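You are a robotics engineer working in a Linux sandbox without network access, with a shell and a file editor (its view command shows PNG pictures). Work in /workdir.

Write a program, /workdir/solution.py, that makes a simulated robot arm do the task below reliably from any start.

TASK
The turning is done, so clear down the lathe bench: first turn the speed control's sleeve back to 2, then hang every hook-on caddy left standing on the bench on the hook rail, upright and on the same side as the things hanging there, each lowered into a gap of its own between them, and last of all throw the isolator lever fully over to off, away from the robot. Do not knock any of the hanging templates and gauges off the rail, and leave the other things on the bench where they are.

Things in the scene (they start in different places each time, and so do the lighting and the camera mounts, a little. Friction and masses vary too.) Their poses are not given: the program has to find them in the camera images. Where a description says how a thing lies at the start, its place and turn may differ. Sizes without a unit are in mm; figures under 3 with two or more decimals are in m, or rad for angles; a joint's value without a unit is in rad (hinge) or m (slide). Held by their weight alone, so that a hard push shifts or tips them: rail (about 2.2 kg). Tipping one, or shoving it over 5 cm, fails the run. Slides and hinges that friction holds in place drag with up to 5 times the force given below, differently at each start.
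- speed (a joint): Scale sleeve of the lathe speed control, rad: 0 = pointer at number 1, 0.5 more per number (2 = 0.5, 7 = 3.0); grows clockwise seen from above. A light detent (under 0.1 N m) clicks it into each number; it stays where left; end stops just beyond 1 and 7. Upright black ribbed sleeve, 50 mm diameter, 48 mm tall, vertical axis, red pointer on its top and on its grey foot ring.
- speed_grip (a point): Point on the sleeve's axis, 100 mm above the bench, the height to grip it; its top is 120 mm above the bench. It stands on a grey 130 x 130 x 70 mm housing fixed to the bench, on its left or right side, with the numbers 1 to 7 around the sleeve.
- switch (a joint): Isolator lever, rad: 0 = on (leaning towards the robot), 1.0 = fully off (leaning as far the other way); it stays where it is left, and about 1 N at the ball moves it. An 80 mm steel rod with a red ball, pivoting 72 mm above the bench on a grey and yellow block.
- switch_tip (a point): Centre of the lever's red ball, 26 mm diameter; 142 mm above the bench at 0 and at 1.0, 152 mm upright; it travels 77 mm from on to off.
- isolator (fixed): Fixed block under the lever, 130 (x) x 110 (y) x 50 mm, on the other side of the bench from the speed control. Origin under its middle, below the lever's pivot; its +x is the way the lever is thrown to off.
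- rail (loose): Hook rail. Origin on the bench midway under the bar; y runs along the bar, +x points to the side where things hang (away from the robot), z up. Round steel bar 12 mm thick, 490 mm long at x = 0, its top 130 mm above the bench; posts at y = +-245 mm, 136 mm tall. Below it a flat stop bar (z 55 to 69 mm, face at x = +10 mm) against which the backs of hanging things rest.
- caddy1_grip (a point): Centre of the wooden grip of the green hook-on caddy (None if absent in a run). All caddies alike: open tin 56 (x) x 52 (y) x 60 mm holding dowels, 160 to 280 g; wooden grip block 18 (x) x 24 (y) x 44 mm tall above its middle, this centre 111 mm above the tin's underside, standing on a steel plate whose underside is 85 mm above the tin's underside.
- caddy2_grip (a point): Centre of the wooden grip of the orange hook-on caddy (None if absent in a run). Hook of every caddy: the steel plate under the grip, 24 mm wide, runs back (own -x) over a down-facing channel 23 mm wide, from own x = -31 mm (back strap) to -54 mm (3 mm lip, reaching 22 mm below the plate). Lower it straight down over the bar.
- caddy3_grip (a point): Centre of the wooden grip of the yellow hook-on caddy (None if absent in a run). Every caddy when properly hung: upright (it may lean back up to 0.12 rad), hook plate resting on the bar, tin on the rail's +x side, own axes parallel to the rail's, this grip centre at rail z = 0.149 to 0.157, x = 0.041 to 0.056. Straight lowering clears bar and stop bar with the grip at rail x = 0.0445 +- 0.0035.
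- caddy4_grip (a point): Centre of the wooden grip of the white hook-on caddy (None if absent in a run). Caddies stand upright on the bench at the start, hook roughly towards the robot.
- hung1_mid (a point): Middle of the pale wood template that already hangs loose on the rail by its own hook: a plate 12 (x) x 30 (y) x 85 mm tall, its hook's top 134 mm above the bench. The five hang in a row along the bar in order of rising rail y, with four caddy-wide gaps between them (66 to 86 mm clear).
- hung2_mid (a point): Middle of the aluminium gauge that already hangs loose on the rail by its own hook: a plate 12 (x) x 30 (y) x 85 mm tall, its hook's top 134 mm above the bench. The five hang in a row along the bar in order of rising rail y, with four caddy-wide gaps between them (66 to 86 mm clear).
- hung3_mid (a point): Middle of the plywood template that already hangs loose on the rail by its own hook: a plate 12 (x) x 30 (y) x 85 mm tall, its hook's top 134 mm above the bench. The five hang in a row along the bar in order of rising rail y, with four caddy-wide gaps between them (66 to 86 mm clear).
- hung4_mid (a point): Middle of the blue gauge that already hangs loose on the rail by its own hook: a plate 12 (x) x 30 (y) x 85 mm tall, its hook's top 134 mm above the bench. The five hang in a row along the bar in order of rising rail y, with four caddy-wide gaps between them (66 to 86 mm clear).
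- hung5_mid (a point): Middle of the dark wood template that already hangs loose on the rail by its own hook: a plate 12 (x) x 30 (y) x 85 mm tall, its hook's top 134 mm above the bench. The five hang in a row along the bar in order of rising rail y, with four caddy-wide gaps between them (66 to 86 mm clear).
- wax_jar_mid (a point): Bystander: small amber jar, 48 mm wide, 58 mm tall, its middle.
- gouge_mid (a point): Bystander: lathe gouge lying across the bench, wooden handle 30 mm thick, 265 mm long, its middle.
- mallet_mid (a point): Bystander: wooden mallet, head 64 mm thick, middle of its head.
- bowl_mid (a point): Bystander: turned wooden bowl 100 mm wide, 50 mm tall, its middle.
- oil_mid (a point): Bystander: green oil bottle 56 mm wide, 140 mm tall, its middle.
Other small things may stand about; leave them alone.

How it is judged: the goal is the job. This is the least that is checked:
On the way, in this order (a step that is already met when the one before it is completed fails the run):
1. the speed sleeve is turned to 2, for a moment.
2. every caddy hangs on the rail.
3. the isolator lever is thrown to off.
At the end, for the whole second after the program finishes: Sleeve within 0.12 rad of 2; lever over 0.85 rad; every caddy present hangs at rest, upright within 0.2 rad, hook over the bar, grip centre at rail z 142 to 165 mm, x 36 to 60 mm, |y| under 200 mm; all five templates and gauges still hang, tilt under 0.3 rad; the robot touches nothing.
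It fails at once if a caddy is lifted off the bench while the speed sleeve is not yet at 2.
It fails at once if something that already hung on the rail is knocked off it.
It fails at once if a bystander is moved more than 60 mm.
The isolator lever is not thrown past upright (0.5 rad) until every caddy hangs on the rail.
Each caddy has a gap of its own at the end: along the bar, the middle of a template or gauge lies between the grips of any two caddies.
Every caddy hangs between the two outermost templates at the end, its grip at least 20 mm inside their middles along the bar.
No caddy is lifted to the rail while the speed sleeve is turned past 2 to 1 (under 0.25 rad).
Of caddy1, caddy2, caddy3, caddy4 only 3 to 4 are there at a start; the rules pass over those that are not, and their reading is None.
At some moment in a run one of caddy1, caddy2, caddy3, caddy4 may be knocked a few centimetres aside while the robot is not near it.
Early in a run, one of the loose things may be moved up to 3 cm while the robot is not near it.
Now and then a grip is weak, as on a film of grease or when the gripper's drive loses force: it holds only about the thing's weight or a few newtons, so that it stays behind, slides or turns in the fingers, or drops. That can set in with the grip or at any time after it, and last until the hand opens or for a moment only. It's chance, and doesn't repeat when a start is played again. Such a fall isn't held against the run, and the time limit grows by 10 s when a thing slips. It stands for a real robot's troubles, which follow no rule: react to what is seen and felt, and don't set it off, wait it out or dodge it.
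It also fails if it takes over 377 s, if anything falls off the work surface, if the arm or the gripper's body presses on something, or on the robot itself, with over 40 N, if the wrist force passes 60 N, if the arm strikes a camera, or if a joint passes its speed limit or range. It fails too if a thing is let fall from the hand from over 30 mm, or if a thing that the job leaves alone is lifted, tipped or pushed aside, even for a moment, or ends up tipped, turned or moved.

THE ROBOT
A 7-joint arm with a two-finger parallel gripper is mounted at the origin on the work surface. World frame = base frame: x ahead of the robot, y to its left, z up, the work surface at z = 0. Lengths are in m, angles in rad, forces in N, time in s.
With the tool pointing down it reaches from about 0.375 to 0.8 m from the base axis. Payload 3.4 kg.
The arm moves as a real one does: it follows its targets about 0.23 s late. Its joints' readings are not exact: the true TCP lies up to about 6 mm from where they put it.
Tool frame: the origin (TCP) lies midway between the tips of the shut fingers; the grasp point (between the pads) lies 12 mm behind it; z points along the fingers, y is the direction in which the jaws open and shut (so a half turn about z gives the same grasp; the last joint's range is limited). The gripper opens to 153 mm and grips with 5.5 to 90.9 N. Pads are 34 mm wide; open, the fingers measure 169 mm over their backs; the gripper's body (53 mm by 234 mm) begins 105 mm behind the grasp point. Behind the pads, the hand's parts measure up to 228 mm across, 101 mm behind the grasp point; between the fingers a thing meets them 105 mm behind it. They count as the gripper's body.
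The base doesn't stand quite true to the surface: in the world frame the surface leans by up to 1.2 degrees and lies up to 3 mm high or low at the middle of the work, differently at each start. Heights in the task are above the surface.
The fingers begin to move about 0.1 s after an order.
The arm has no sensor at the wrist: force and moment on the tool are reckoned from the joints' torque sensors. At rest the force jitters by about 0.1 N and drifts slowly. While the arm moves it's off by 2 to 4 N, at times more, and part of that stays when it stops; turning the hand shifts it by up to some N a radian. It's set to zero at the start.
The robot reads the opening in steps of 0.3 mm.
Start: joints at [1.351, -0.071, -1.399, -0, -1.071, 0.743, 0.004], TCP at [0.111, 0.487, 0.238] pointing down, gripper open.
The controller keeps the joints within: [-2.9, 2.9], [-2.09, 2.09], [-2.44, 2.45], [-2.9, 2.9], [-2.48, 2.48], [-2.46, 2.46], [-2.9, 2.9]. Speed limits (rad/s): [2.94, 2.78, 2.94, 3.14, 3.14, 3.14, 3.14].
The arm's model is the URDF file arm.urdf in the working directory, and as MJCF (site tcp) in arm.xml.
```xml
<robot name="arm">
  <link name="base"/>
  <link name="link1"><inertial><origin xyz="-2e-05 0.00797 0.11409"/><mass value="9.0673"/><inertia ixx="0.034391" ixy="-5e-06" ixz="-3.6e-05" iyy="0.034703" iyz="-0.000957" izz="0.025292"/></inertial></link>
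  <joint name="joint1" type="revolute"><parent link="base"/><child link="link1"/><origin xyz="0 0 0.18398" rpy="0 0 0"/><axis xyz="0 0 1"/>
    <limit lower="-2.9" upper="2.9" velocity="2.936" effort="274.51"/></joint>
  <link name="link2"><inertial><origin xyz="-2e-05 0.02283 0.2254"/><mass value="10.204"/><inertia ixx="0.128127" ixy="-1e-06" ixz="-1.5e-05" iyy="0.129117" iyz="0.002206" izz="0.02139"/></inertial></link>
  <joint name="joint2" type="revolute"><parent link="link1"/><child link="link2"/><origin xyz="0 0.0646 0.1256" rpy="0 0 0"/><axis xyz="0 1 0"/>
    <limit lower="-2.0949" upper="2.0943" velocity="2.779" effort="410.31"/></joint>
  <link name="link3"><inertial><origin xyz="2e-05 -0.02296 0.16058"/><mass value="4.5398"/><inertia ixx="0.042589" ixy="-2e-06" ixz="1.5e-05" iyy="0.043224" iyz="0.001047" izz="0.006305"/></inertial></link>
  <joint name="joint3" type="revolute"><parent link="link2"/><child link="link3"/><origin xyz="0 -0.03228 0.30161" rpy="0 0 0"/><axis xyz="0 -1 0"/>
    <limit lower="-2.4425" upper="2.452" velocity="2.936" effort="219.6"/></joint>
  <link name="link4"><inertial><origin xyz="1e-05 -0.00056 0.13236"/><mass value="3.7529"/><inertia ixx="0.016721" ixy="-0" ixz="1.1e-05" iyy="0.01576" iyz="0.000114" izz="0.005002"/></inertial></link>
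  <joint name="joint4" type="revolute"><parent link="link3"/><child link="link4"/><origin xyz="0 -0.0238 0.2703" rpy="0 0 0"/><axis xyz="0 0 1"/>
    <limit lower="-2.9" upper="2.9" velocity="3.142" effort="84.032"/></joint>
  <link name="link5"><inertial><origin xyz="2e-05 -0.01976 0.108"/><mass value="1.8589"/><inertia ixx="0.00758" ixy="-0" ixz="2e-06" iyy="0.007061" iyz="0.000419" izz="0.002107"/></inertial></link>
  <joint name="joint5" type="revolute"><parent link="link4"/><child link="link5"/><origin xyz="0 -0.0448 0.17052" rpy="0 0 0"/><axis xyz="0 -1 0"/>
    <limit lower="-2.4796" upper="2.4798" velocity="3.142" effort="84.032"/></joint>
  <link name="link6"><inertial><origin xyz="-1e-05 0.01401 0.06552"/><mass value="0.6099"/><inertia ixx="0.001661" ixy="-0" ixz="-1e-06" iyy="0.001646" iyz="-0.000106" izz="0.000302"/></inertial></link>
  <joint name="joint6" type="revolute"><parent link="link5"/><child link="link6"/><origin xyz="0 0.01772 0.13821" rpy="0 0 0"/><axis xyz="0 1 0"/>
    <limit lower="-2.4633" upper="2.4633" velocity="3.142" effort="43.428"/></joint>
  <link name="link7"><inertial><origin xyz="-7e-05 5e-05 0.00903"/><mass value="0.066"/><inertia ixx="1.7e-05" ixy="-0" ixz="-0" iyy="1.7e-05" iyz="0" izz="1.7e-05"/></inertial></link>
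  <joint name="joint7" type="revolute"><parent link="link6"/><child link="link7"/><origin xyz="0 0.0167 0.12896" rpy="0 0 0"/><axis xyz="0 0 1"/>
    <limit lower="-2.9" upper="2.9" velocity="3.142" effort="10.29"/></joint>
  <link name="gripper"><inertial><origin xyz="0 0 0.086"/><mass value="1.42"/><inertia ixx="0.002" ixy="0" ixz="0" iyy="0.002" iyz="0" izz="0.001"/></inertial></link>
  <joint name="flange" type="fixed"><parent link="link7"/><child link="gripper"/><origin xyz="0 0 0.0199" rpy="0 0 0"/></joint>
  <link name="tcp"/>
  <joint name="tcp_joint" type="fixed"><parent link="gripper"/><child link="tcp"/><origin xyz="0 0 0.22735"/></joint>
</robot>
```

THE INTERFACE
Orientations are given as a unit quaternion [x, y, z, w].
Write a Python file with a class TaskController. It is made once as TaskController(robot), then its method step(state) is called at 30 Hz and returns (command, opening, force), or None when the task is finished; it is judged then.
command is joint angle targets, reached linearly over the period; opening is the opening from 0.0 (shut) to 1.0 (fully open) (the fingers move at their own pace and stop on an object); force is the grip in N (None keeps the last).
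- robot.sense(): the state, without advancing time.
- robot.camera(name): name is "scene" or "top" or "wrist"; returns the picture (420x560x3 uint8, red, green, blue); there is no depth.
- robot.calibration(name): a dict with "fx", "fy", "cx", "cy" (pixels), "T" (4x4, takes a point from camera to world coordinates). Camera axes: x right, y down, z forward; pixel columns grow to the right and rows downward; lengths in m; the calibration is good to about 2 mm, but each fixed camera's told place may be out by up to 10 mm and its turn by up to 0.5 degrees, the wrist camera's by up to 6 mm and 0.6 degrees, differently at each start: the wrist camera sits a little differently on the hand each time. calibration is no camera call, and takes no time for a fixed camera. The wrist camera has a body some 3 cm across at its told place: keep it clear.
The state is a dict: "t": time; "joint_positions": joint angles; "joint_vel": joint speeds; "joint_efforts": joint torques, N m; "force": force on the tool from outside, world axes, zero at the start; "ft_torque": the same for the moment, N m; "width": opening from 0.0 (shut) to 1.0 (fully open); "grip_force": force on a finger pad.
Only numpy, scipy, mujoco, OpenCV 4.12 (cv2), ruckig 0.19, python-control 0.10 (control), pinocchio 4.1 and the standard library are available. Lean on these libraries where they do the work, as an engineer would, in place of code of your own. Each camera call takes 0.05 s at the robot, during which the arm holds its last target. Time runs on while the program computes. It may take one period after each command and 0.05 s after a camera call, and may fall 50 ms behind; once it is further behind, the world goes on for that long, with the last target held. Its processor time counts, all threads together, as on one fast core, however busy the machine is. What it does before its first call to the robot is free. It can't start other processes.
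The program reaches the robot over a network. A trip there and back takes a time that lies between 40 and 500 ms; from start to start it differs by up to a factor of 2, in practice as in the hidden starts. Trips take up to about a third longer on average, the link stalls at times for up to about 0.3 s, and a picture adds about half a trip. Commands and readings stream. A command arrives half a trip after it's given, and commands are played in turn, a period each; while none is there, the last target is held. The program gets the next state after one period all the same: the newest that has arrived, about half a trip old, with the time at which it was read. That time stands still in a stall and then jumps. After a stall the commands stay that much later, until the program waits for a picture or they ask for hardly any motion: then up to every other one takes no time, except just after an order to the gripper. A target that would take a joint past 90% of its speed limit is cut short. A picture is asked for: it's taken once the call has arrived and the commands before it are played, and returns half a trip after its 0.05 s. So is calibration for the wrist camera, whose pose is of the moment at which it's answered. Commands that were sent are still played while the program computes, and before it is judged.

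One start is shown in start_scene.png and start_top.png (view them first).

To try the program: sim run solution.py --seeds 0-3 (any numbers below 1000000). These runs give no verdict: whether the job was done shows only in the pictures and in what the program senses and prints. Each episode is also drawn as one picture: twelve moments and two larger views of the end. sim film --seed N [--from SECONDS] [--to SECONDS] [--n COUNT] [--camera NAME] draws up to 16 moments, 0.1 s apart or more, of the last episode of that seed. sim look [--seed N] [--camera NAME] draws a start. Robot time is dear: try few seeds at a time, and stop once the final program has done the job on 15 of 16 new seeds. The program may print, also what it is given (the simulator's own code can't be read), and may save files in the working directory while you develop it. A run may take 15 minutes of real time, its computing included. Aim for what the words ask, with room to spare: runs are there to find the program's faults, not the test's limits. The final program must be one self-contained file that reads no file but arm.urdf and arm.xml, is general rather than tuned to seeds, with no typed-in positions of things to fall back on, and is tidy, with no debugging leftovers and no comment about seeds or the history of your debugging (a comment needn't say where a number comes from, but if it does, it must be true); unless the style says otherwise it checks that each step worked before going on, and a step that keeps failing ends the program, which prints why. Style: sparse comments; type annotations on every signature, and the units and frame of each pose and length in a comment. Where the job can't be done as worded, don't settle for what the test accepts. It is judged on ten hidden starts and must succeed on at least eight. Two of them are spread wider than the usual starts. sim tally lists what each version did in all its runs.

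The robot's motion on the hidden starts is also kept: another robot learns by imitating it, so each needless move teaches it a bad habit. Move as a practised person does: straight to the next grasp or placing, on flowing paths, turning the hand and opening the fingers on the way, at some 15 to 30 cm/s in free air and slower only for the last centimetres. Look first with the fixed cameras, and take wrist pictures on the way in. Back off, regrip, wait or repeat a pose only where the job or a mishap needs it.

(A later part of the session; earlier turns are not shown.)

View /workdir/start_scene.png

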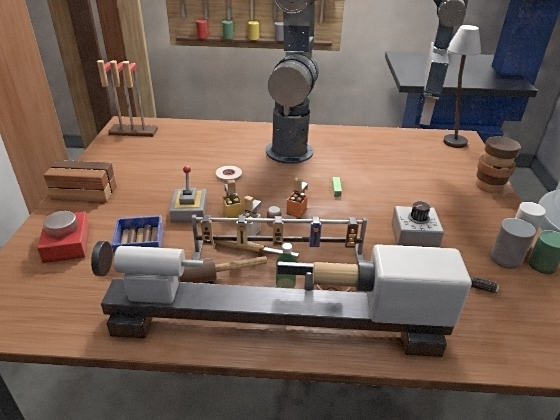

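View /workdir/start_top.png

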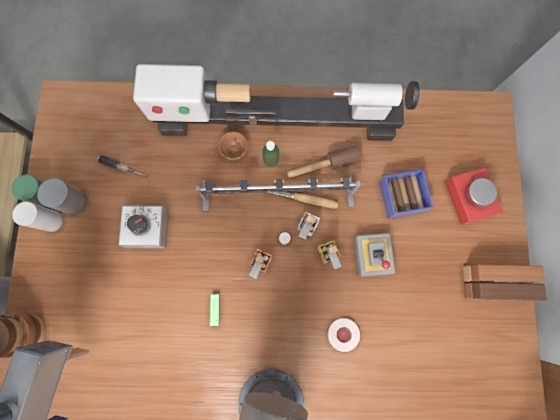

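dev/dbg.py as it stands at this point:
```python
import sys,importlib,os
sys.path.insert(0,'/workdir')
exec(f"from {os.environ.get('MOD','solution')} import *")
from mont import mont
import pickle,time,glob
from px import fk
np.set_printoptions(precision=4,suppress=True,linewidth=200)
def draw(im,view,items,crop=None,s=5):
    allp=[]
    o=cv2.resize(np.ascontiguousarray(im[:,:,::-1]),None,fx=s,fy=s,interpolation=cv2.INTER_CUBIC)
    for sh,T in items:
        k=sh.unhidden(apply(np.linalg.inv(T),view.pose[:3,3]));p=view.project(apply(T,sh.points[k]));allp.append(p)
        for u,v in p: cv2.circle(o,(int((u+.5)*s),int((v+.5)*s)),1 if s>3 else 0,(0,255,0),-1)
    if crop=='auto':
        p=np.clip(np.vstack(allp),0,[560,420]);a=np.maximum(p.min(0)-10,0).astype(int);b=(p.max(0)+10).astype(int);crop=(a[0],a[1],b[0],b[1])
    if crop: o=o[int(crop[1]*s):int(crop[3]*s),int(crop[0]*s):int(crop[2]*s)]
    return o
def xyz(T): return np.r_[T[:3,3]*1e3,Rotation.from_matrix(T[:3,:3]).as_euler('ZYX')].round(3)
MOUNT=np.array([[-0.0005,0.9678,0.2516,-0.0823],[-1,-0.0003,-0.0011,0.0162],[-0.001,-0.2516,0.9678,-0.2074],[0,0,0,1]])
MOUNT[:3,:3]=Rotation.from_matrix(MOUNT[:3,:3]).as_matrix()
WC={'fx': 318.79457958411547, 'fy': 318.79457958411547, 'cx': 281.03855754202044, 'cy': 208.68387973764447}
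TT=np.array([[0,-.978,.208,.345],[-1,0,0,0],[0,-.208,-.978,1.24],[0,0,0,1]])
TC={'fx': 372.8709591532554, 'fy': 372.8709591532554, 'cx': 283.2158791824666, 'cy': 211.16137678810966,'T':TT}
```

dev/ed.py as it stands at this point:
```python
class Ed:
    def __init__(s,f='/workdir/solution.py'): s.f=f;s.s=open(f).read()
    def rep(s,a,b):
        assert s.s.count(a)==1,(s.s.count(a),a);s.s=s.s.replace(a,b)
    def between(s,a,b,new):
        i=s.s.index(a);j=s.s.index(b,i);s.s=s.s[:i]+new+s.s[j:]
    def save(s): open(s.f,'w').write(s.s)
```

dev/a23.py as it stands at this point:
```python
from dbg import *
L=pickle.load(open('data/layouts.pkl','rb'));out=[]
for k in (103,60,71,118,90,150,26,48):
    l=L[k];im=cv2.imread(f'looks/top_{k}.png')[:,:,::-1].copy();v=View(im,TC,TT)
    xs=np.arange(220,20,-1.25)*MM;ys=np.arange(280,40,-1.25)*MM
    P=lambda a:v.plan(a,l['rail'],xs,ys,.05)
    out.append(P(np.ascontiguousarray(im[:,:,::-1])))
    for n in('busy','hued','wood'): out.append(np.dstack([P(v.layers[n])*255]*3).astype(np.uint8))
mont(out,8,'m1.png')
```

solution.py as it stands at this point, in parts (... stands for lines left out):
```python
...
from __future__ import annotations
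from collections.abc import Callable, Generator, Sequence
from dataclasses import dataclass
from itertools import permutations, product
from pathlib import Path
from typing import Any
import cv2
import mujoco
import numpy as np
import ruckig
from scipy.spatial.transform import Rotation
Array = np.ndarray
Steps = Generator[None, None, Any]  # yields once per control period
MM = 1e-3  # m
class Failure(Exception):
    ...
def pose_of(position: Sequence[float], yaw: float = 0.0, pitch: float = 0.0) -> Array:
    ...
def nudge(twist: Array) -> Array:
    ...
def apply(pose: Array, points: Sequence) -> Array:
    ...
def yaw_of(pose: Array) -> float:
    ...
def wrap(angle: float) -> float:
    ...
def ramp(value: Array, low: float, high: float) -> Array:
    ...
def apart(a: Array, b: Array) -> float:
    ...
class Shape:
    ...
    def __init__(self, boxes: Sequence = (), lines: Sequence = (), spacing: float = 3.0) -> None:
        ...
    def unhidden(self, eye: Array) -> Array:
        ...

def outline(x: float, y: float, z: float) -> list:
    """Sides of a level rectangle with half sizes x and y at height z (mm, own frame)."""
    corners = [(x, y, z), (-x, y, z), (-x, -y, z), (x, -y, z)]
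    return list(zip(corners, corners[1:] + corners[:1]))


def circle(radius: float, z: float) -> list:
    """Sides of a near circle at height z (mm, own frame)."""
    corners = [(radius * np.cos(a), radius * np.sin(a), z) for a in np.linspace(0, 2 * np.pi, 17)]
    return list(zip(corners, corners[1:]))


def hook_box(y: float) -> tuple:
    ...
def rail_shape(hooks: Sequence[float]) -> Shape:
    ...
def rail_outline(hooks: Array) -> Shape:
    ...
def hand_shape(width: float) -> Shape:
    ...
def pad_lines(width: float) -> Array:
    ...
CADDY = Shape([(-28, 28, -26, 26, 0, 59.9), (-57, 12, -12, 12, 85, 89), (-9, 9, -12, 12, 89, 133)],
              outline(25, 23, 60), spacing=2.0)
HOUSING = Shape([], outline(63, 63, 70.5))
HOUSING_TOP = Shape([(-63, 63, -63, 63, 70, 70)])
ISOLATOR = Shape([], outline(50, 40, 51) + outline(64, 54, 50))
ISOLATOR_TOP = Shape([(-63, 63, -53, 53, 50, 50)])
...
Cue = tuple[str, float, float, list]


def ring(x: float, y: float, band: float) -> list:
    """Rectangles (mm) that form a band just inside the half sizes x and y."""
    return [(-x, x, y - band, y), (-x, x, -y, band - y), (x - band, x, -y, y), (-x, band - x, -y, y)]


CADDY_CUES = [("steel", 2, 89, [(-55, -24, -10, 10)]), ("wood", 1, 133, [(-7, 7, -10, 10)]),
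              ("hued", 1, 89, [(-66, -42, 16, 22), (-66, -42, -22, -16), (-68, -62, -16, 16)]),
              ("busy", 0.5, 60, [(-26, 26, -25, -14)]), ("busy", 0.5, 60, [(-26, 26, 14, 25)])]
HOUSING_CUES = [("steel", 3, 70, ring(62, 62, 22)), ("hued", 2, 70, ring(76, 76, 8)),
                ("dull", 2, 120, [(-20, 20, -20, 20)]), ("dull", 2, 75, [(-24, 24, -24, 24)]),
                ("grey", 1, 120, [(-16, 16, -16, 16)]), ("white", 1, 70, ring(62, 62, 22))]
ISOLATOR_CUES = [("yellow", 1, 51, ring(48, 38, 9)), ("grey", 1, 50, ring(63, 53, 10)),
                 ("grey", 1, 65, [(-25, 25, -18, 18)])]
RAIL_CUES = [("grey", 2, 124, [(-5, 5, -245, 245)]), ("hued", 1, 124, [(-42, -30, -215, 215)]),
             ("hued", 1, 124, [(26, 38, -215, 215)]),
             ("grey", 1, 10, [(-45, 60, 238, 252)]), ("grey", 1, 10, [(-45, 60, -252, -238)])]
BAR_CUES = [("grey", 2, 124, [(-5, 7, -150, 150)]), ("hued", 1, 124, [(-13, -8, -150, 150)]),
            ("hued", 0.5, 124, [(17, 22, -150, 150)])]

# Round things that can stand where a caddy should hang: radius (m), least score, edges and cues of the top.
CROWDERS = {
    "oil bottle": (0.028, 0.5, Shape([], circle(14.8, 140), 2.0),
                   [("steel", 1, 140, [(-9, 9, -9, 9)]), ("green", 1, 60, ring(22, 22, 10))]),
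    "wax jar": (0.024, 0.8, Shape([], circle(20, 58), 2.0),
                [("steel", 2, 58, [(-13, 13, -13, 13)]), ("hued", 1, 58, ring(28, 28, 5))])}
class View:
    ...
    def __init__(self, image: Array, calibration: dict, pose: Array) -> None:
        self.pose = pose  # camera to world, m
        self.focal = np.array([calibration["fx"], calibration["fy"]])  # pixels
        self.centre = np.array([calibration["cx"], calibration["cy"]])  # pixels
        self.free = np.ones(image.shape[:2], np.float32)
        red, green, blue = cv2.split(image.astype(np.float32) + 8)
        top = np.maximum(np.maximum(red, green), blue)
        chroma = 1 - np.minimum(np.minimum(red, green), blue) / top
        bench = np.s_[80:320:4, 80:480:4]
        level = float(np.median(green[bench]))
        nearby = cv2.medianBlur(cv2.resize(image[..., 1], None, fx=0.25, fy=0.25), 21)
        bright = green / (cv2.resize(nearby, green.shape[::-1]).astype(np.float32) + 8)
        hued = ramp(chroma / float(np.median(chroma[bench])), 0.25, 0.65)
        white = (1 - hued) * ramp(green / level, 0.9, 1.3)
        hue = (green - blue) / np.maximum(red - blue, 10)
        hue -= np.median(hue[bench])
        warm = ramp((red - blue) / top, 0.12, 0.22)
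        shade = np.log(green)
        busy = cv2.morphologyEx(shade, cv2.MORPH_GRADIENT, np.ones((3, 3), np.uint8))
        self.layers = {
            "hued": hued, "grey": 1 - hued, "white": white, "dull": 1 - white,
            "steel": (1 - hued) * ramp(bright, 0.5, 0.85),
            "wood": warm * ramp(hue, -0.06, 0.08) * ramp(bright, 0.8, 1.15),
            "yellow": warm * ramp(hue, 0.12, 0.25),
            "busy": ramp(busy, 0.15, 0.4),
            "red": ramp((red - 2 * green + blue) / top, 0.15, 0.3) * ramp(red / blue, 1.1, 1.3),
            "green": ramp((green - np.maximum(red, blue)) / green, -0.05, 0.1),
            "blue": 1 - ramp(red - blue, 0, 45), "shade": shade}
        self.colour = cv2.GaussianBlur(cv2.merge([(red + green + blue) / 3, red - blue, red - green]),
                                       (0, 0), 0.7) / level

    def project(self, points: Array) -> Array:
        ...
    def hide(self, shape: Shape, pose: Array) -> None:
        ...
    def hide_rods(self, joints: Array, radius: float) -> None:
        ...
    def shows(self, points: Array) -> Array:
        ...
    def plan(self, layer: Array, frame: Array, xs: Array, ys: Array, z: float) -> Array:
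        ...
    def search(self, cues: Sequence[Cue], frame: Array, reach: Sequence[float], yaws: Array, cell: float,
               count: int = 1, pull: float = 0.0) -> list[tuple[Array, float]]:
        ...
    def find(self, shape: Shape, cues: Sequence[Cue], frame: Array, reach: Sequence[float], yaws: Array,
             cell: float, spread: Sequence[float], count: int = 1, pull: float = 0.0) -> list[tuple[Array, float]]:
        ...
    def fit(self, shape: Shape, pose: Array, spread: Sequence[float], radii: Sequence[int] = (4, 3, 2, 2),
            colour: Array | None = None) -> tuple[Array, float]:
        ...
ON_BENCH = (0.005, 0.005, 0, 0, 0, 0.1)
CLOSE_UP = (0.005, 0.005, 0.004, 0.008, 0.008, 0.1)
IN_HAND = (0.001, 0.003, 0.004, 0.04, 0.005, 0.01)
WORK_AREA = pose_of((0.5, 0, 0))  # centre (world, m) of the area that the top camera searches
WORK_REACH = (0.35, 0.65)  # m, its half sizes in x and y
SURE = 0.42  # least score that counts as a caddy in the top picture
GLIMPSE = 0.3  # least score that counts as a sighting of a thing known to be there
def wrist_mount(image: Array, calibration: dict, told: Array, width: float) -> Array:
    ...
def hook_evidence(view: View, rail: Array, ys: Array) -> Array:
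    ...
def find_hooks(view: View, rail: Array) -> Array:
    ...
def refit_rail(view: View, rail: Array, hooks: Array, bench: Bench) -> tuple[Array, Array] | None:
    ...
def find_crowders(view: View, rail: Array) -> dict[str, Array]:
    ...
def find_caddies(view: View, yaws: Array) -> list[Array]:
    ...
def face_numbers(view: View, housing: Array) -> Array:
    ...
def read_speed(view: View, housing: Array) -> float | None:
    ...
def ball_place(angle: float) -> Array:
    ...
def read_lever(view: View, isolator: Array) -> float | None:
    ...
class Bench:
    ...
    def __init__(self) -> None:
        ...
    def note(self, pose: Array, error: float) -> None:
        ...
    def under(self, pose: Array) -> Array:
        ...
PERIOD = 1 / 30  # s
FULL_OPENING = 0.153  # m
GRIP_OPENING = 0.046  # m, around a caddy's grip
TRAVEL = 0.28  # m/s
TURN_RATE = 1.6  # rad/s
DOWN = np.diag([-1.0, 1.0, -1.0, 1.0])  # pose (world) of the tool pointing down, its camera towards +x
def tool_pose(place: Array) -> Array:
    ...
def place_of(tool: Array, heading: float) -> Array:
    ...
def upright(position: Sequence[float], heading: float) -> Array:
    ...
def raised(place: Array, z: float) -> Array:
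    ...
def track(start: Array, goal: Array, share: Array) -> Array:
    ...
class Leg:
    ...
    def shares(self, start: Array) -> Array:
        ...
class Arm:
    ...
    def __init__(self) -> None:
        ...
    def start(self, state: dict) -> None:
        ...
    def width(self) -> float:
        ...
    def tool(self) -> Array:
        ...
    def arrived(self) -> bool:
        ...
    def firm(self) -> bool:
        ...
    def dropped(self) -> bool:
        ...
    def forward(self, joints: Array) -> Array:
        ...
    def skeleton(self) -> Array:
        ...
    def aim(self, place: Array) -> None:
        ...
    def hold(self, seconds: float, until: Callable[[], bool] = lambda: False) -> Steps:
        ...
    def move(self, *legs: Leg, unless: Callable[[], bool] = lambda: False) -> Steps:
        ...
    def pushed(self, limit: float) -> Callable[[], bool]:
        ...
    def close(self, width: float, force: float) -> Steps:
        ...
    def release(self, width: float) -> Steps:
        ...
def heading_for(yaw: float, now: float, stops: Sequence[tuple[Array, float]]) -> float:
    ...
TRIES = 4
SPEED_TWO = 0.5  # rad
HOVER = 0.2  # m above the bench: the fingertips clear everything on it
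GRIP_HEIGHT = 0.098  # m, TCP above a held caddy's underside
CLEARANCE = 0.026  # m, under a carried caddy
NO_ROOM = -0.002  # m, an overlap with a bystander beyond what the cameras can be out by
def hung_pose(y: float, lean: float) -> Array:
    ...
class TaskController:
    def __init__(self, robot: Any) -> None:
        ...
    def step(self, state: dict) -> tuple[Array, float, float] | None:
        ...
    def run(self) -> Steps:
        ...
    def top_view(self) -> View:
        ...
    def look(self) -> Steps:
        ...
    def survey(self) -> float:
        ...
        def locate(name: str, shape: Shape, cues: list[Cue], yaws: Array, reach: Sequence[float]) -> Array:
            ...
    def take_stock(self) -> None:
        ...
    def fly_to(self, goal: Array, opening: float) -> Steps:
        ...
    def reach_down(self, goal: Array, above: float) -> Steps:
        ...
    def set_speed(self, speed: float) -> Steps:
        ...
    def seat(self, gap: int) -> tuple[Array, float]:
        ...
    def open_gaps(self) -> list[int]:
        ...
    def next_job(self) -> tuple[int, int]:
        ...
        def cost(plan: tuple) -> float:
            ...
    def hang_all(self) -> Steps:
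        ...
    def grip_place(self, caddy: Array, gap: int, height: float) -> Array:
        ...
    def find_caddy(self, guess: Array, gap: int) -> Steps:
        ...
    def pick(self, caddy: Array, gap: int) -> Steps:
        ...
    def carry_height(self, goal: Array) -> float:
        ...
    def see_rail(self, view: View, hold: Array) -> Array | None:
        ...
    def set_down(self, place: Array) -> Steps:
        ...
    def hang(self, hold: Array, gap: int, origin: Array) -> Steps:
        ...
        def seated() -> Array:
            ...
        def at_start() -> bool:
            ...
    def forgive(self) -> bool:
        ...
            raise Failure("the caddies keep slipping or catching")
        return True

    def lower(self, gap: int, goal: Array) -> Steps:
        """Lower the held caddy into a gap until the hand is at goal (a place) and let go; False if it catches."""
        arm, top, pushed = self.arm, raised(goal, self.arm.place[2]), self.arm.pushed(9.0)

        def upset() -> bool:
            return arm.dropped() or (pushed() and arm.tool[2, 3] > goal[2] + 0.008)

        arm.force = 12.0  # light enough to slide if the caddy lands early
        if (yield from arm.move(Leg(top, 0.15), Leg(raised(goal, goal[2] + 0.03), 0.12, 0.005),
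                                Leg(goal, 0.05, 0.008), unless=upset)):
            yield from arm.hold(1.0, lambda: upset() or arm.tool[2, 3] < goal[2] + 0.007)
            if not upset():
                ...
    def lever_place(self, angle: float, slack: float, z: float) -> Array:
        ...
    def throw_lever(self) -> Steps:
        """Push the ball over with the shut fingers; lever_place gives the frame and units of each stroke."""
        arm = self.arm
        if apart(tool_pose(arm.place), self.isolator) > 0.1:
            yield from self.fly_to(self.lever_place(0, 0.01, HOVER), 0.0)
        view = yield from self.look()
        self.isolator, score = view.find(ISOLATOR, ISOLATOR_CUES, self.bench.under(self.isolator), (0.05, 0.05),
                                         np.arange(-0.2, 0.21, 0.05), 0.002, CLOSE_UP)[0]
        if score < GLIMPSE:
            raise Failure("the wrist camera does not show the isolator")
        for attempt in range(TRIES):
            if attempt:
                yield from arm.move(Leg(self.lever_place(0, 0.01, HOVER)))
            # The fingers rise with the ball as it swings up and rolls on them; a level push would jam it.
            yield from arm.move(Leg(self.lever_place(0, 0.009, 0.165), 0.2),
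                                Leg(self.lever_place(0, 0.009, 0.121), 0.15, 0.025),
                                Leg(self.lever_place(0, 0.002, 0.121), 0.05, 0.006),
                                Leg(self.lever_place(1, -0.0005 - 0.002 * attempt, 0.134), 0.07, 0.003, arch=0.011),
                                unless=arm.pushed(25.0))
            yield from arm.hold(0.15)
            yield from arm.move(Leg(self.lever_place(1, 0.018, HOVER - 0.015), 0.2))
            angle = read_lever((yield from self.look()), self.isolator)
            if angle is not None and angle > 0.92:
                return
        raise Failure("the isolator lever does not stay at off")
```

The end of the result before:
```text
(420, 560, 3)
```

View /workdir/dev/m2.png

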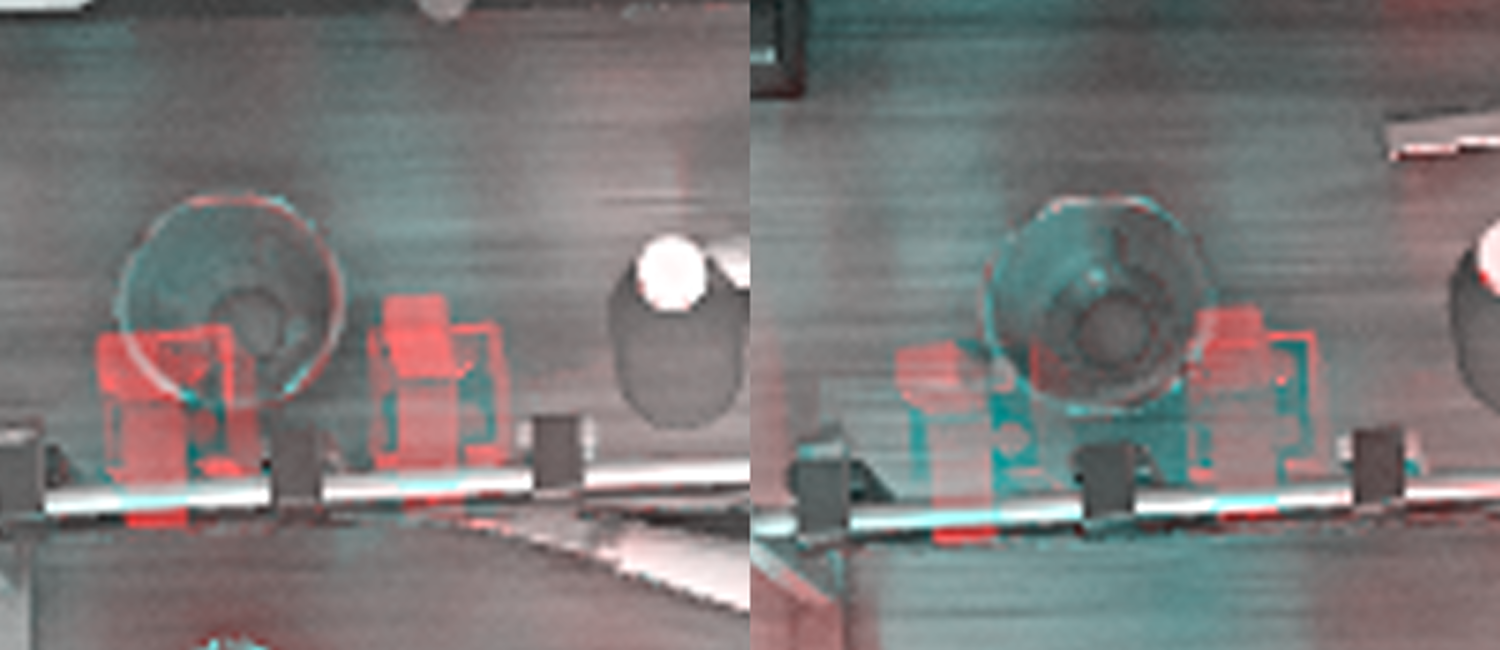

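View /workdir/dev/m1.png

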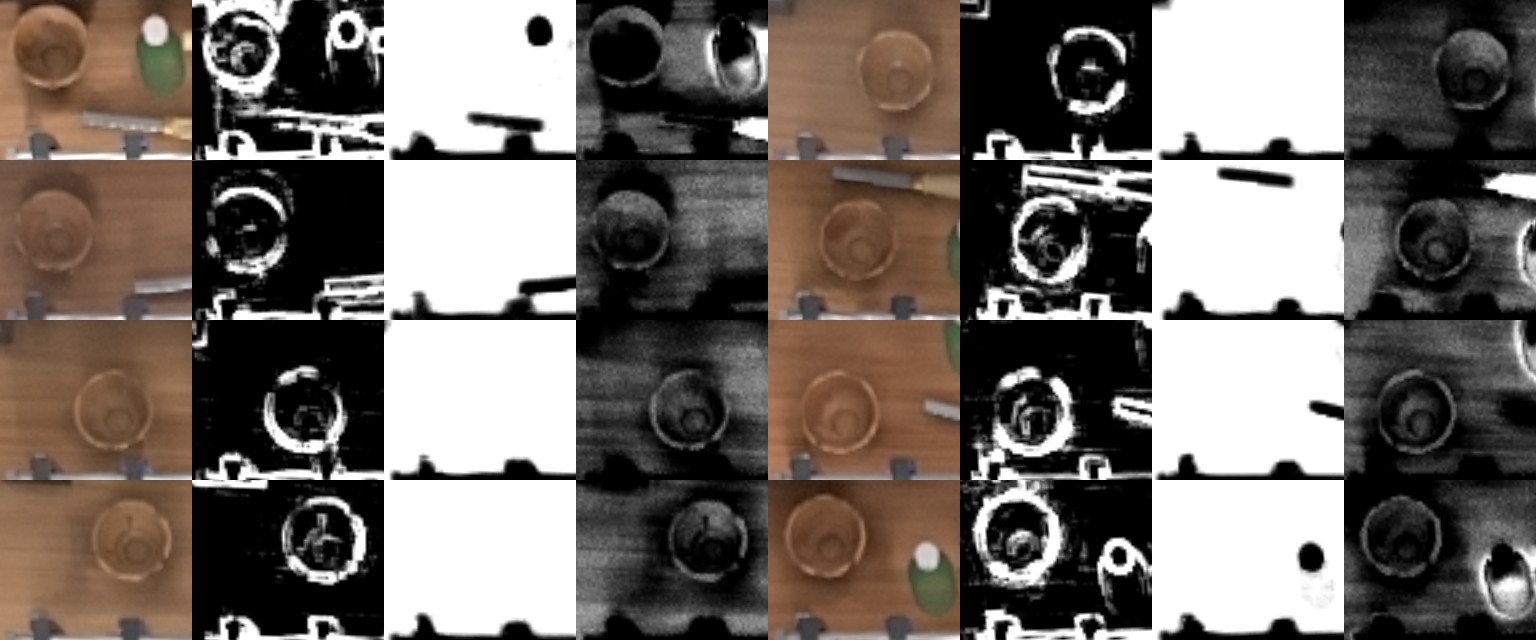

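```bash
cd /workdir/dev && cat > a24.py <<'E'
from dbg import *
import solution as S,os
Q=np.array([1.351,-0.071,-1.399,0,-1.071,0.743,0.004])
L=pickle.load(open('data/layouts.pkl','rb'))
for k in (201,203,208,210):
  if k not in L:
    im=cv2.imread(f'looks/top_{k}.png')[:,:,::-1].copy()
    class R:
        camera=lambda s,n:im;calibration=lambda s,n:TC
    c=TaskController(R());c.arm.start(dict(joint_positions=Q,width=1));S.wrist_mount=lambda *a:np.eye(4)
    c.survey();L[k]=dict(rail=c.rail,hooks=c.hooks,standing=c.standing,housing=c.housing,isolator=c.isolator,crowders=c.crowders)
pickle.dump(L,open('data/layouts.pkl','wb'))
def dots(r,a0=0,a1=2*np.pi,n=24):
    return [(r*np.cos(a)-2,r*np.cos(a)+2,r*np.sin(a)-2,r*np.sin(a)+2) for a in np.linspace(a0,a1,n,endpoint=False)]
CU=[('busy',1,50,dots(48)),('calm',1,50,dots(34)+dots(62)),('hued',2,50,dots(34)+dots(48))]
SH=Shape([],circle(50,50),2.0)
res=[]
for k,l in L.items():
    im=cv2.imread(f'looks/top_{k}.png')[:,:,::-1].copy();v=View(im,TC,TT);v.layers['calm']=1-v.layers['busy']
    fr=l['rail']@pose_of((.08,0,0))
    p0,s0=v.search(CU,fr,(.08,.24),np.zeros(1),.002)[0]
    p,s=v.find(SH,CU,fr,(.08,.24),np.zeros(1),.002,(.005,.005,0,0,0,0),2)[0]
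    o=v.plan(np.ascontiguousarray(im[:,:,::-1]),p,np.arange(70,-71,-1.25)*MM,np.arange(70,-71,-1.25)*MM,.05)
    for a in np.arange(0,6.28,.5): cv2.circle(o,(int(56.5+40*np.cos(a)),int(56.5+40*np.sin(a))),1,(0,255,0))
    r=(np.linalg.inv(l['rail'])@p)[:2,3]*1e3
    cv2.putText(o,f"{k} {s:.2f} {s0:.2f}",(1,11),0,.4,(255,255,255));cv2.putText(o,f"{r[0]:.0f} {r[1]:.0f}",(1,108),0,.4,(255,255,255));res.append((-s,k,o))
res.sort(key=lambda x:x[:2]);mont([r[2] for r in res],15,'m1.png')
E
python a24.py
```

View /workdir/dev/m1.png

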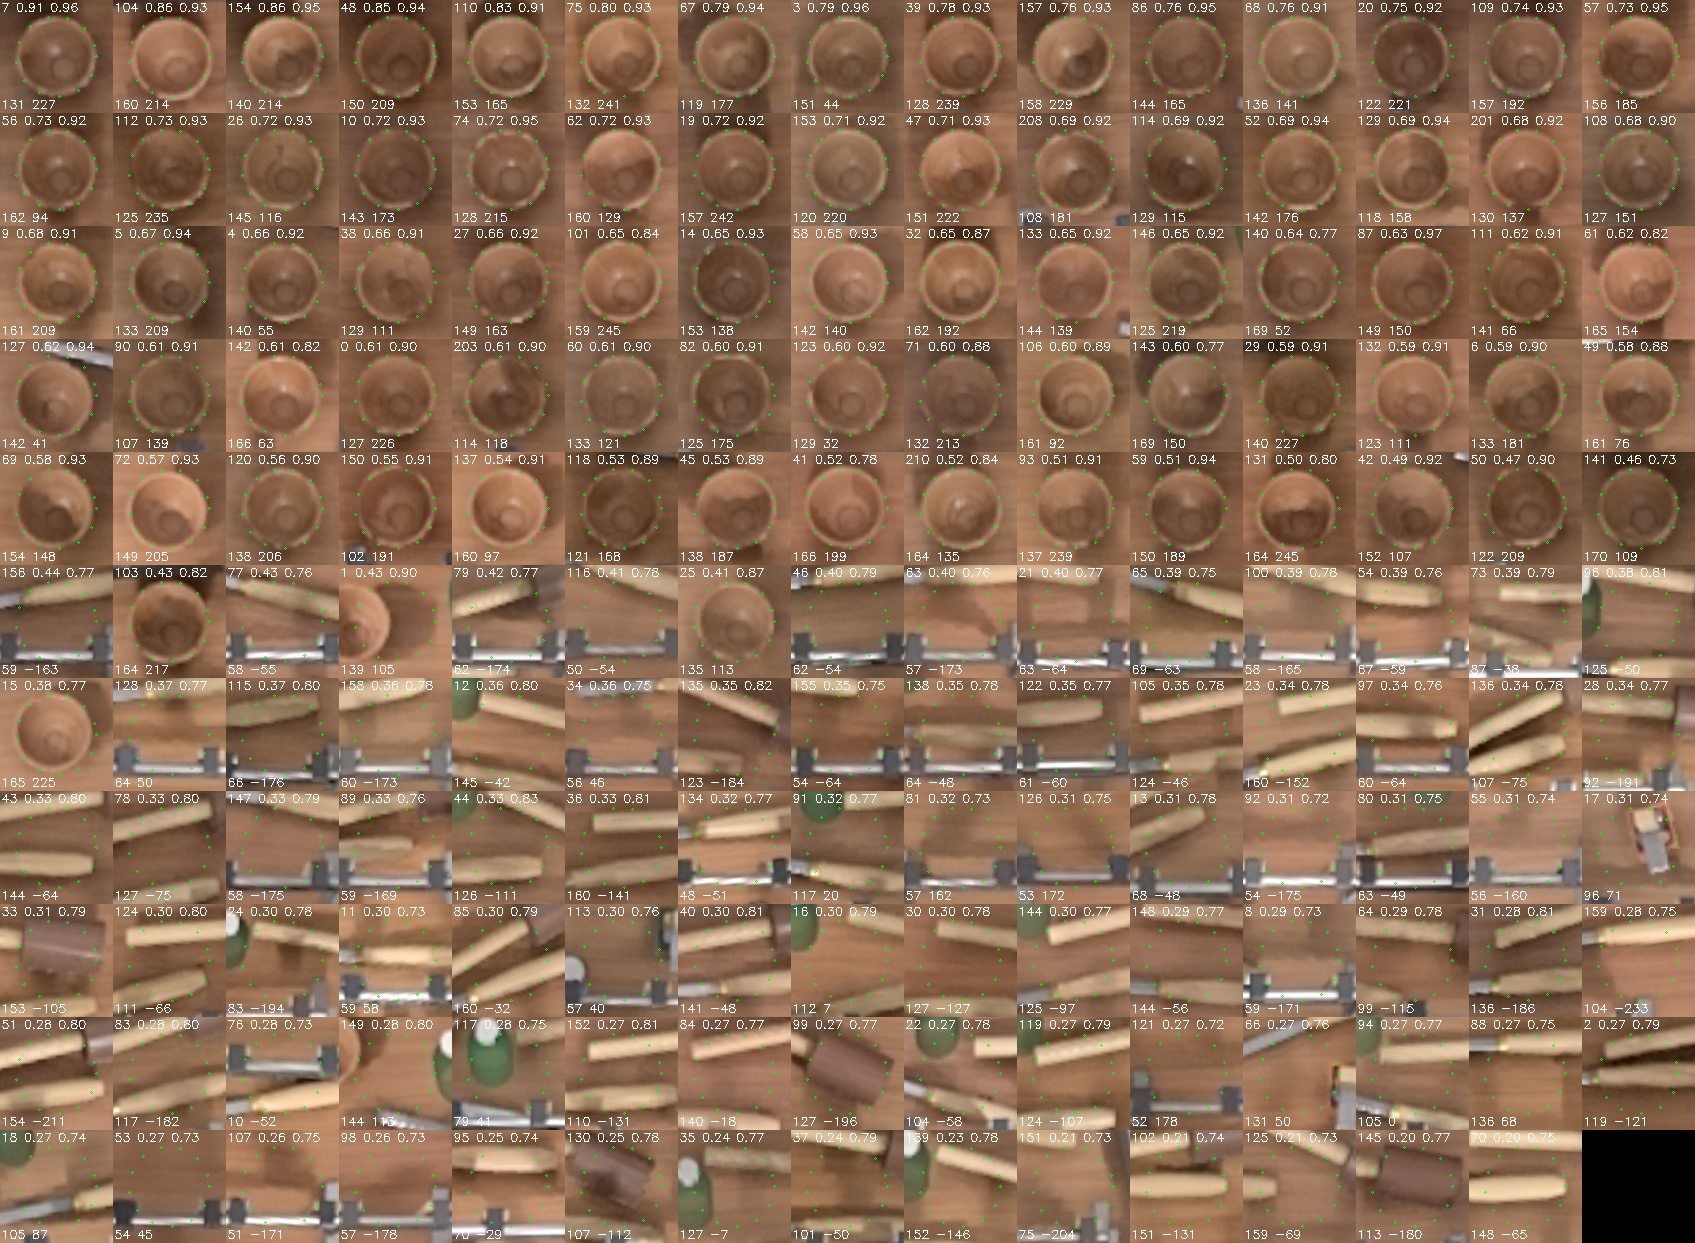

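```bash
cd /workdir/dev && cat > a25.py <<'E'
from dbg import *
L=pickle.load(open('data/layouts.pkl','rb'))
def dots(r,q=range(24)):
    return [(r*np.cos(a)-2,r*np.cos(a)+2,r*np.sin(a)-2,r*np.sin(a)+2) for a in np.array(q)*np.pi/12]
V={'a':([('busy',1,50,dots(48)),('calm',1,50,dots(34)+dots(62)),('hued',2,50,dots(34)+dots(48))],50),
 'b':([('busy',1,50,dots(48)),('calm',3,50,dots(34)+dots(62)),('hued',6,50,dots(34)+dots(48))],49),
 'c':([('ridge',1,50,dots(47)),('calm',1,50,dots(34)+dots(62)),('hued',4,50,dots(34)+dots(48))],50),
 'd':([('ridge',1,50,dots(47,range(k,k+6))) for k in (-3,3,9,15)]+[('calm',3,50,dots(34)+dots(62)),('hued',4,50,dots(48))],50),
 'e':([('busy',1,50,dots(48,range(k,k+6))) for k in (-3,3,9,15)]+[('calm',4,50,dots(34)+dots(62)),('hued',4,50,dots(48))],50)}
def prep(v):
    v.layers['calm']=1-v.layers['busy'];v.layers['ridge']=ramp(cv2.morphologyEx(v.layers['shade'],cv2.MORPH_TOPHAT,np.ones((5,5),np.uint8)),.04,.15);return v
tops=[(k,prep(View(cv2.imread(f'looks/top_{k}.png')[:,:,::-1].copy(),TC,TT)),l['rail']) for k,l in L.items()]
truth={}
for k,v,r in tops:
    p,s=v.find(Shape([],circle(50,50),2.),V['a'][0],pose_of((.82,.15,0)),(.08,.14),np.zeros(1),.002,(.005,.005,0,0,0,0),2)[0];truth[k]=p
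wr=[]
for f in sorted(glob.glob('data/run_1[2-9]????????.pkl'))+sorted(glob.glob('data/run_2?????????.pkl')):
    d=pickle.load(open(f,'rb'));t=[p for p in d['pics'] if p['cam']=='top'][0];v=prep(View(t['im'],d['cal']['top'],d['cal']['top']['T']))
    T=v.find(Shape([],circle(50,50),2.),V['a'][0],pose_of((.82,.15,0)),(.08,.14),np.zeros(1),.002,(.005,.005,0,0,0,0),2)[0][0]
    for p in d['pics']:
        if 'hold' in p:
            tool=fk(p['q']);v=prep(View(p['im'],d['cal']['wrist'],tool@p['mount']));v.hide(hand_shape(p['w']),tool);v.hide(CADDY,tool@p['hold'])
            for c in p['filled'].values(): v.hide(CADDY,p['rail1']@c)
            k=(f[-10:-4],round(p['t']));wr.append((k,v,p['rail1']));truth[k]=T
for n,(cu,rad) in V.items():
  for name,SET,tol in(('top',tops,.008),('wrist',wr,.03)):
    pos,neg=[],[];t=time.process_time()
    for k,v,r in SET:
        p,s=v.find(Shape([],circle(rad,50),2.),cu,r@pose_of((.08,0,0)),(.08,.24),np.zeros(1),.002,(.005,.005,0,0,0,0),2)[0]
        x=(np.linalg.inv(r)@truth[k])[0,3]
        if apart(p,truth[k])<tol:
            if x<.145: pos.append(round(s,2))
        else:
            neg.append(round(s,2))
            if x<.145 and abs((np.linalg.inv(r)@truth[k])[1,3])<.235: pos.append(0)
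    print(n,name,'pos',sorted(pos)[:16],len(pos),'neg',sorted(neg)[-6:],round((time.process_time()-t)/len(SET),3))
E
python a25.py
```

```text
a top pos [0, 0.41, 0.43, 0.47, 0.51, 0.51, 0.53, 0.53, 0.53, 0.56, 0.59, 0.59, 0.6, 0.6, 0.6, 0.61] 44 neg [0.4, 0.41, 0.43, 0.43, 0.44, 0.65] 0.02
a wrist pos [0, 0, 0, 0, 0, 0, 0.37, 0.47, 0.54, 0.55, 0.62, 0.64, 0.68, 0.7, 0.71, 0.8] 18 neg [0.19, 0.2, 0.2, 0.2, 0.21, 0.22] 0.023
b top pos [0, 0, 0.52, 0.55, 0.57, 0.59, 0.6, 0.61, 0.61, 0.62, 0.63, 0.64, 0.64, 0.65, 0.65, 0.66] 44 neg [0.41, 0.43, 0.5, 0.61, 0.7, 0.75] 0.019
b wrist pos [0, 0, 0, 0, 0, 0, 0, 0.51, 0.53, 0.54, 0.59, 0.6, 0.63, 0.66, 0.69, 0.69] 18 neg [0.18, 0.19, 0.19, 0.19, 0.19, 0.27] 0.025
c top pos [0, 0, 0.42, 0.46, 0.5, 0.53, 0.55, 0.56, 0.57, 0.58, 0.59, 0.59, 0.59, 0.6, 0.62, 0.62] 44 neg [0.37, 0.37, 0.38, 0.42, 0.42, 0.66] 0.019
c wrist pos [0, 0, 0, 0, 0, 0, 0.57, 0.59, 0.65, 0.68, 0.68, 0.69, 0.75, 0.76, 0.79, 0.83] 18 neg [0.15, 0.15, 0.17, 0.17, 0.18, 0.18] 0.023
d top pos [0, 0, 0.36, 0.41, 0.42, 0.5, 0.5, 0.51, 0.51, 0.51, 0.52, 0.53, 0.54, 0.54, 0.54, 0.55] 44 neg [0.33, 0.33, 0.33, 0.35, 0.39, 0.59] 0.029
d wrist pos [0, 0, 0, 0, 0, 0, 0.44, 0.45, 0.46, 0.48, 0.51, 0.57, 0.59, 0.68, 0.72, 0.74] 18 neg [0.12, 0.13, 0.14, 0.15, 0.15, 0.16] 0.032
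e top pos [0, 0, 0.39, 0.46, 0.48, 0.49, 0.5, 0.51, 0.54, 0.56, 0.57, 0.57, 0.57, 0.57, 0.58, 0.58] 44 neg [0.39, 0.39, 0.4, 0.4, 0.4, 0.62] 0.028
e wrist pos [0, 0, 0, 0, 0, 0, 0, 0, 0.43, 0.44, 0.5, 0.5, 0.57, 0.66, 0.67, 0.76] 18 neg [0.17, 0.2, 0.2, 0.2, 0.21, 0.24] 0.034
```

```bash
cd /workdir/dev && python - <<'E'
s=open('a25.py').read()
i=s.index("V={");j=s.index("def prep")
s=s[:i]+"""V={'a':([('busy',1,50,dots(48)),('calm',1,50,dots(34)+dots(62)),('hued',2,50,dots(34)+dots(48))],50),
'c':([('ridge',1,50,dots(47)),('calm',1,50,dots(34)+dots(62)),('hued',4,50,dots(34)+dots(48))],50),
'f':([('ridge',1,50,dots(47)),('hued',4,50,dots(47)+dots(34))],50),
'g':([('ridge',1,50,dots(47)),('calm',2,50,dots(34)+dots(62)),('hued',3,50,dots(47))],50),
}
"""+s[j:]
s=s.replace("neg.append(round(s,2))","neg.append((round(s,2),k,((np.linalg.inv(r)@p)[:2,3]*1e3).round().tolist()))").replace("pos.append(0)","pos.append(0);print('  miss',k,(np.linalg.inv(r)@truth[k])[:2,3]) if n=='c' else 0").replace("sorted(neg)[-6:]","sorted(neg,key=lambda x:x[0])[-6:]")
open('a26.py','w').write(s)
E
python a26.py
```

```text
a top pos [0, 0.41, 0.43, 0.47, 0.51, 0.51, 0.53, 0.53, 0.53, 0.56, 0.59, 0.59, 0.6, 0.6, 0.6, 0.61] 44 neg [(0.4, 63, [57.0, -173.0]), (0.41, 116, [50.0, -54.0]), (0.43, 77, [58.0, -55.0]), (0.43, 79, [62.0, -174.0]), (0.44, 156, [59.0, -163.0]), (0.65, 146, [125.0, 219.0])] 0.017
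a wrist pos [0, 0, 0, 0, 0, 0, 0.37, 0.47, 0.54, 0.55, 0.62, 0.64, 0.68, 0.7, 0.71, 0.8] 18 neg [(0.19, ('576770', 47), [36.0, 176.0]), (0.2, ('477889', 41), [115.0, -119.0]), (0.2, ('333013', 19), [159.0, -171.0]), (0.2, ('333013', 31), [37.0, 174.0]), (0.21, ('489734', 39), [41.0, -10.0]), (0.22, ('767881', 36), [100.0, -1.0])] 0.02
  miss 1 [0.1391 0.105 ]
  miss 146 [0.1329 0.2228]
c top pos [0, 0, 0.42, 0.46, 0.5, 0.53, 0.55, 0.56, 0.57, 0.58, 0.59, 0.59, 0.59, 0.6, 0.62, 0.62] 44 neg [(0.37, 1, [137.0, 162.0]), (0.37, 34, [57.0, 45.0]), (0.38, 77, [58.0, -54.0]), (0.42, 79, [62.0, -173.0]), (0.42, 148, [56.0, 50.0]), (0.66, 146, [125.0, 220.0])] 0.017
  miss ('477889', 26) [0.1283 0.2349]
  miss ('477889', 41) [0.1327 0.2303]
  miss ('767881', 36) [0.1277 0.2167]
  miss ('767881', 46) [0.1288 0.2155]
  miss ('804360', 18) [0.1219 0.1885]
  miss ('759579', 35) [0.1044 0.1428]
c wrist pos [0, 0, 0, 0, 0, 0, 0.57, 0.59, 0.65, 0.68, 0.68, 0.69, 0.75, 0.76, 0.79, 0.83] 18 neg [(0.15, ('767881', 46), [134.0, -131.0]), (0.15, ('626088', 26), [71.0, -3.0]), (0.17, ('759579', 35), [98.0, -46.0]), (0.17, ('626088', 37), [154.0, -204.0]), (0.18, ('489734', 39), [162.0, -156.0]), (0.18, ('489734', 52), [148.0, -203.0])] 0.021
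f top pos [0, 0, 0.41, 0.46, 0.49, 0.55, 0.57, 0.58, 0.58, 0.58, 0.59, 0.59, 0.6, 0.6, 0.61, 0.61] 44 neg [(0.36, 77, [59.0, -54.0]), (0.37, 94, [94.0, 2.0]), (0.43, 79, [63.0, -173.0]), (0.44, 28, [72.0, -168.0]), (0.59, 103, [161.0, 214.0]), (0.67, 146, [125.0, 220.0])] 0.012
f wrist pos [0, 0, 0, 0, 0, 0, 0.57, 0.58, 0.64, 0.67, 0.68, 0.69, 0.75, 0.75, 0.78, 0.82] 18 neg [(0.16, ('626088', 37), [154.0, -204.0]), (0.17, ('477889', 26), [161.0, -123.0]), (0.17, ('489734', 52), [148.0, -203.0]), (0.21, ('767881', 46), [78.0, -98.0]), (0.24, ('767881', 36), [78.0, -14.0]), (0.25, ('489734', 39), [159.0, -177.0])] 0.015
g top pos [0, 0, 0.42, 0.46, 0.49, 0.52, 0.54, 0.55, 0.56, 0.57, 0.58, 0.58, 0.58, 0.6, 0.61, 0.61] 44 neg [(0.3, 135, [125.0, -126.0]), (0.32, 12, [61.0, -176.0]), (0.33, 73, [85.0, -41.0]), (0.36, 1, [137.0, 162.0]), (0.42, 24, [145.0, 143.0]), (0.65, 146, [125.0, 220.0])] 0.016
g wrist pos [0, 0, 0, 0, 0, 0, 0.57, 0.59, 0.65, 0.67, 0.68, 0.69, 0.74, 0.76, 0.78, 0.83] 18 neg [(0.16, ('477889', 26), [160.0, -112.0]), (0.16, ('626088', 37), [154.0, -204.0]), (0.17, ('767881', 46), [103.0, -125.0]), (0.17, ('759579', 35), [98.0, -46.0]), (0.17, ('489734', 52), [148.0, -203.0]), (0.2, ('333013', 19), [147.0, 139.0])] 0.021
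```

```bash
cd /workdir && python - <<'E'
import sys;sys.path.insert(0,'/workdir/dev')
from ed import Ed
e=Ed()
e.rep('''CADDY_CUES = [''','''def dots(radius: float) -> list:
    """Small squares (mm, own frame) that lie on a circle of the given radius (mm)."""
    return [(x - 2, x + 2, y - 2, y + 2) for (x, y, _), _ in circle(radius, 0)]


CADDY_CUES = [''')
e.rep('''ring(28, 28, 5))])}''','''ring(28, 28, 5))]),
    "bowl": (0.047, 0.45, Shape([], circle(50, 50), 2.0),
             [("ridge", 1, 50, dots(47)), ("calm", 2, 50, dots(34) + dots(62)), ("hued", 3, 50, dots(47))])}''')
e.rep('''np.linspace(0, 2 * np.pi, 17)]''','''np.linspace(0, 2 * np.pi, sides + 1)]''')
e.rep('''def circle(radius: float, z: float) -> list:''','''def circle(radius: float, z: float, sides: int = 16) -> list:''')
e.rep("in circle(radius, 0)]","in circle(radius, 0, 24)]")
e.rep('''        busy = cv2.morphologyEx(shade, cv2.MORPH_GRADIENT, np.ones((3, 3), np.uint8))
''','''        busy = ramp(cv2.morphologyEx(shade, cv2.MORPH_GRADIENT, np.ones((3, 3), np.uint8)), 0.15, 0.4)
''')
e.rep('''            "busy": ramp(busy, 0.15, 0.4),
''','''            "busy": busy, "calm": 1 - busy,
            "ridge": ramp(cv2.morphologyEx(shade, cv2.MORPH_TOPHAT, np.ones((5, 5), np.uint8)), 0.04, 0.15),
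''')
e.rep('''        def upset() -> bool:
            return arm.dropped() or (pushed() and arm.tool[2, 3] > goal[2] + 0.008)
''','''        def upset() -> bool:  # in the last 13 mm the lip is past the bar, so a touch there is the hook seating
            return arm.dropped() or (pushed() and arm.tool[2, 3] > goal[2] + 0.013)
''')
e.rep('''        """Push the ball over with the shut fingers; lever_place gives the frame and units of each stroke."""''','''        """Push the ball over to off with the shut fingers."""''')
e.save()
E
awk 'length>120{print FILENAME":"FNR": "length}' solution.py; cd dev; cat > a27.py <<'E'
from dbg import *
import solution as S
Q=np.array([1.351,-0.071,-1.399,0,-1.071,0.743,0.004]);n=0;N=0
S.wrist_mount=lambda *a:np.eye(4)
for k in list(range(160))+[201,203,208,210]:
    im=cv2.imread(f'looks/top_{k}.png')[:,:,::-1].copy()
    class R:
        camera=lambda s,n:im;calibration=lambda s,n:TC
    c=TaskController(R());c.arm.start(dict(joint_positions=Q,width=1));c.survey()
    room=np.array([c.seat(g)[1]*1e3 for g in range(4)]);bad=len(c.open_gaps())<len(c.standing);n+=bad;N+=1
    if room.min()<1: print(k,len(c.standing),'BLOCKED' if bad else '',room.round(),{a:(b*1e3).round() for a,b in c.crowders.items()})
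print(n,N)
E
python a27.py
```

```text
4 4  [10. -2. 19. 52.] {'oil bottle': array([ 82., -98.]), 'bowl': array([140.,  55.])}
42 3  [ 39. -10.  35.  33.] {'oil bottle': array([ 90., -73.]), 'bowl': array([151., 108.])}
48 4 BLOCKED [186.  78.  -9.  32.] {'oil bottle': array([90., 75.]), 'bowl': array([150., 209.])}
50 4  [146.  42.  -1.   9.] {'oil bottle': array([99., 40.]), 'bowl': array([123., 208.])}
66 4 BLOCKED [144.  47. -21.  66.] {'wax jar': array([ 9., 48.])}
67 4  [171.  85.  56.   0.] {'oil bottle': array([158.,  44.]), 'bowl': array([119., 177.])}
90 4 BLOCKED [ 53. -23.  24. -12.] {'oil bottle': array([ 77., -49.]), 'bowl': array([107., 139.])}
92 3  [171. 163.  56. -17.] {'wax jar': array([ 79., 159.])}
110 4 BLOCKED [169.  63.  -6.  32.] {'oil bottle': array([94., 62.]), 'bowl': array([153., 165.])}
117 4  [134.  63.  -0.  49.] {'oil bottle': array([100.,  64.])}
118 4  [138.  37.  -0.   2.] {'oil bottle': array([100.,  31.]), 'bowl': array([121., 168.])}
126 3  [166.  62. -14.  46.] {'oil bottle': array([86., 62.])}
127 4 BLOCKED [ 39. -25.  16.  60.] {'oil bottle': array([ 75., -68.]), 'bowl': array([137.,  46.])}
129 4  [146.  69.  39.  -1.] {'oil bottle': array([158.,  24.]), 'bowl': array([118., 158.])}
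132 3  [79. -2. 10.  8.] {'oil bottle': array([ 98., -27.]), 'bowl': array([123., 111.])}
150 4 BLOCKED [232. 175.  71. -11.] {'bowl': array([103., 191.])}
203 3  [ 50. -11.   9.   0.] {'oil bottle': array([ 89., -54.]), 'bowl': array([111., 121.])}
208 3  [121.  40.  35. -11.] {'oil bottle': array([133.,  -5.]), 'bowl': array([108., 180.])}
6 164
```

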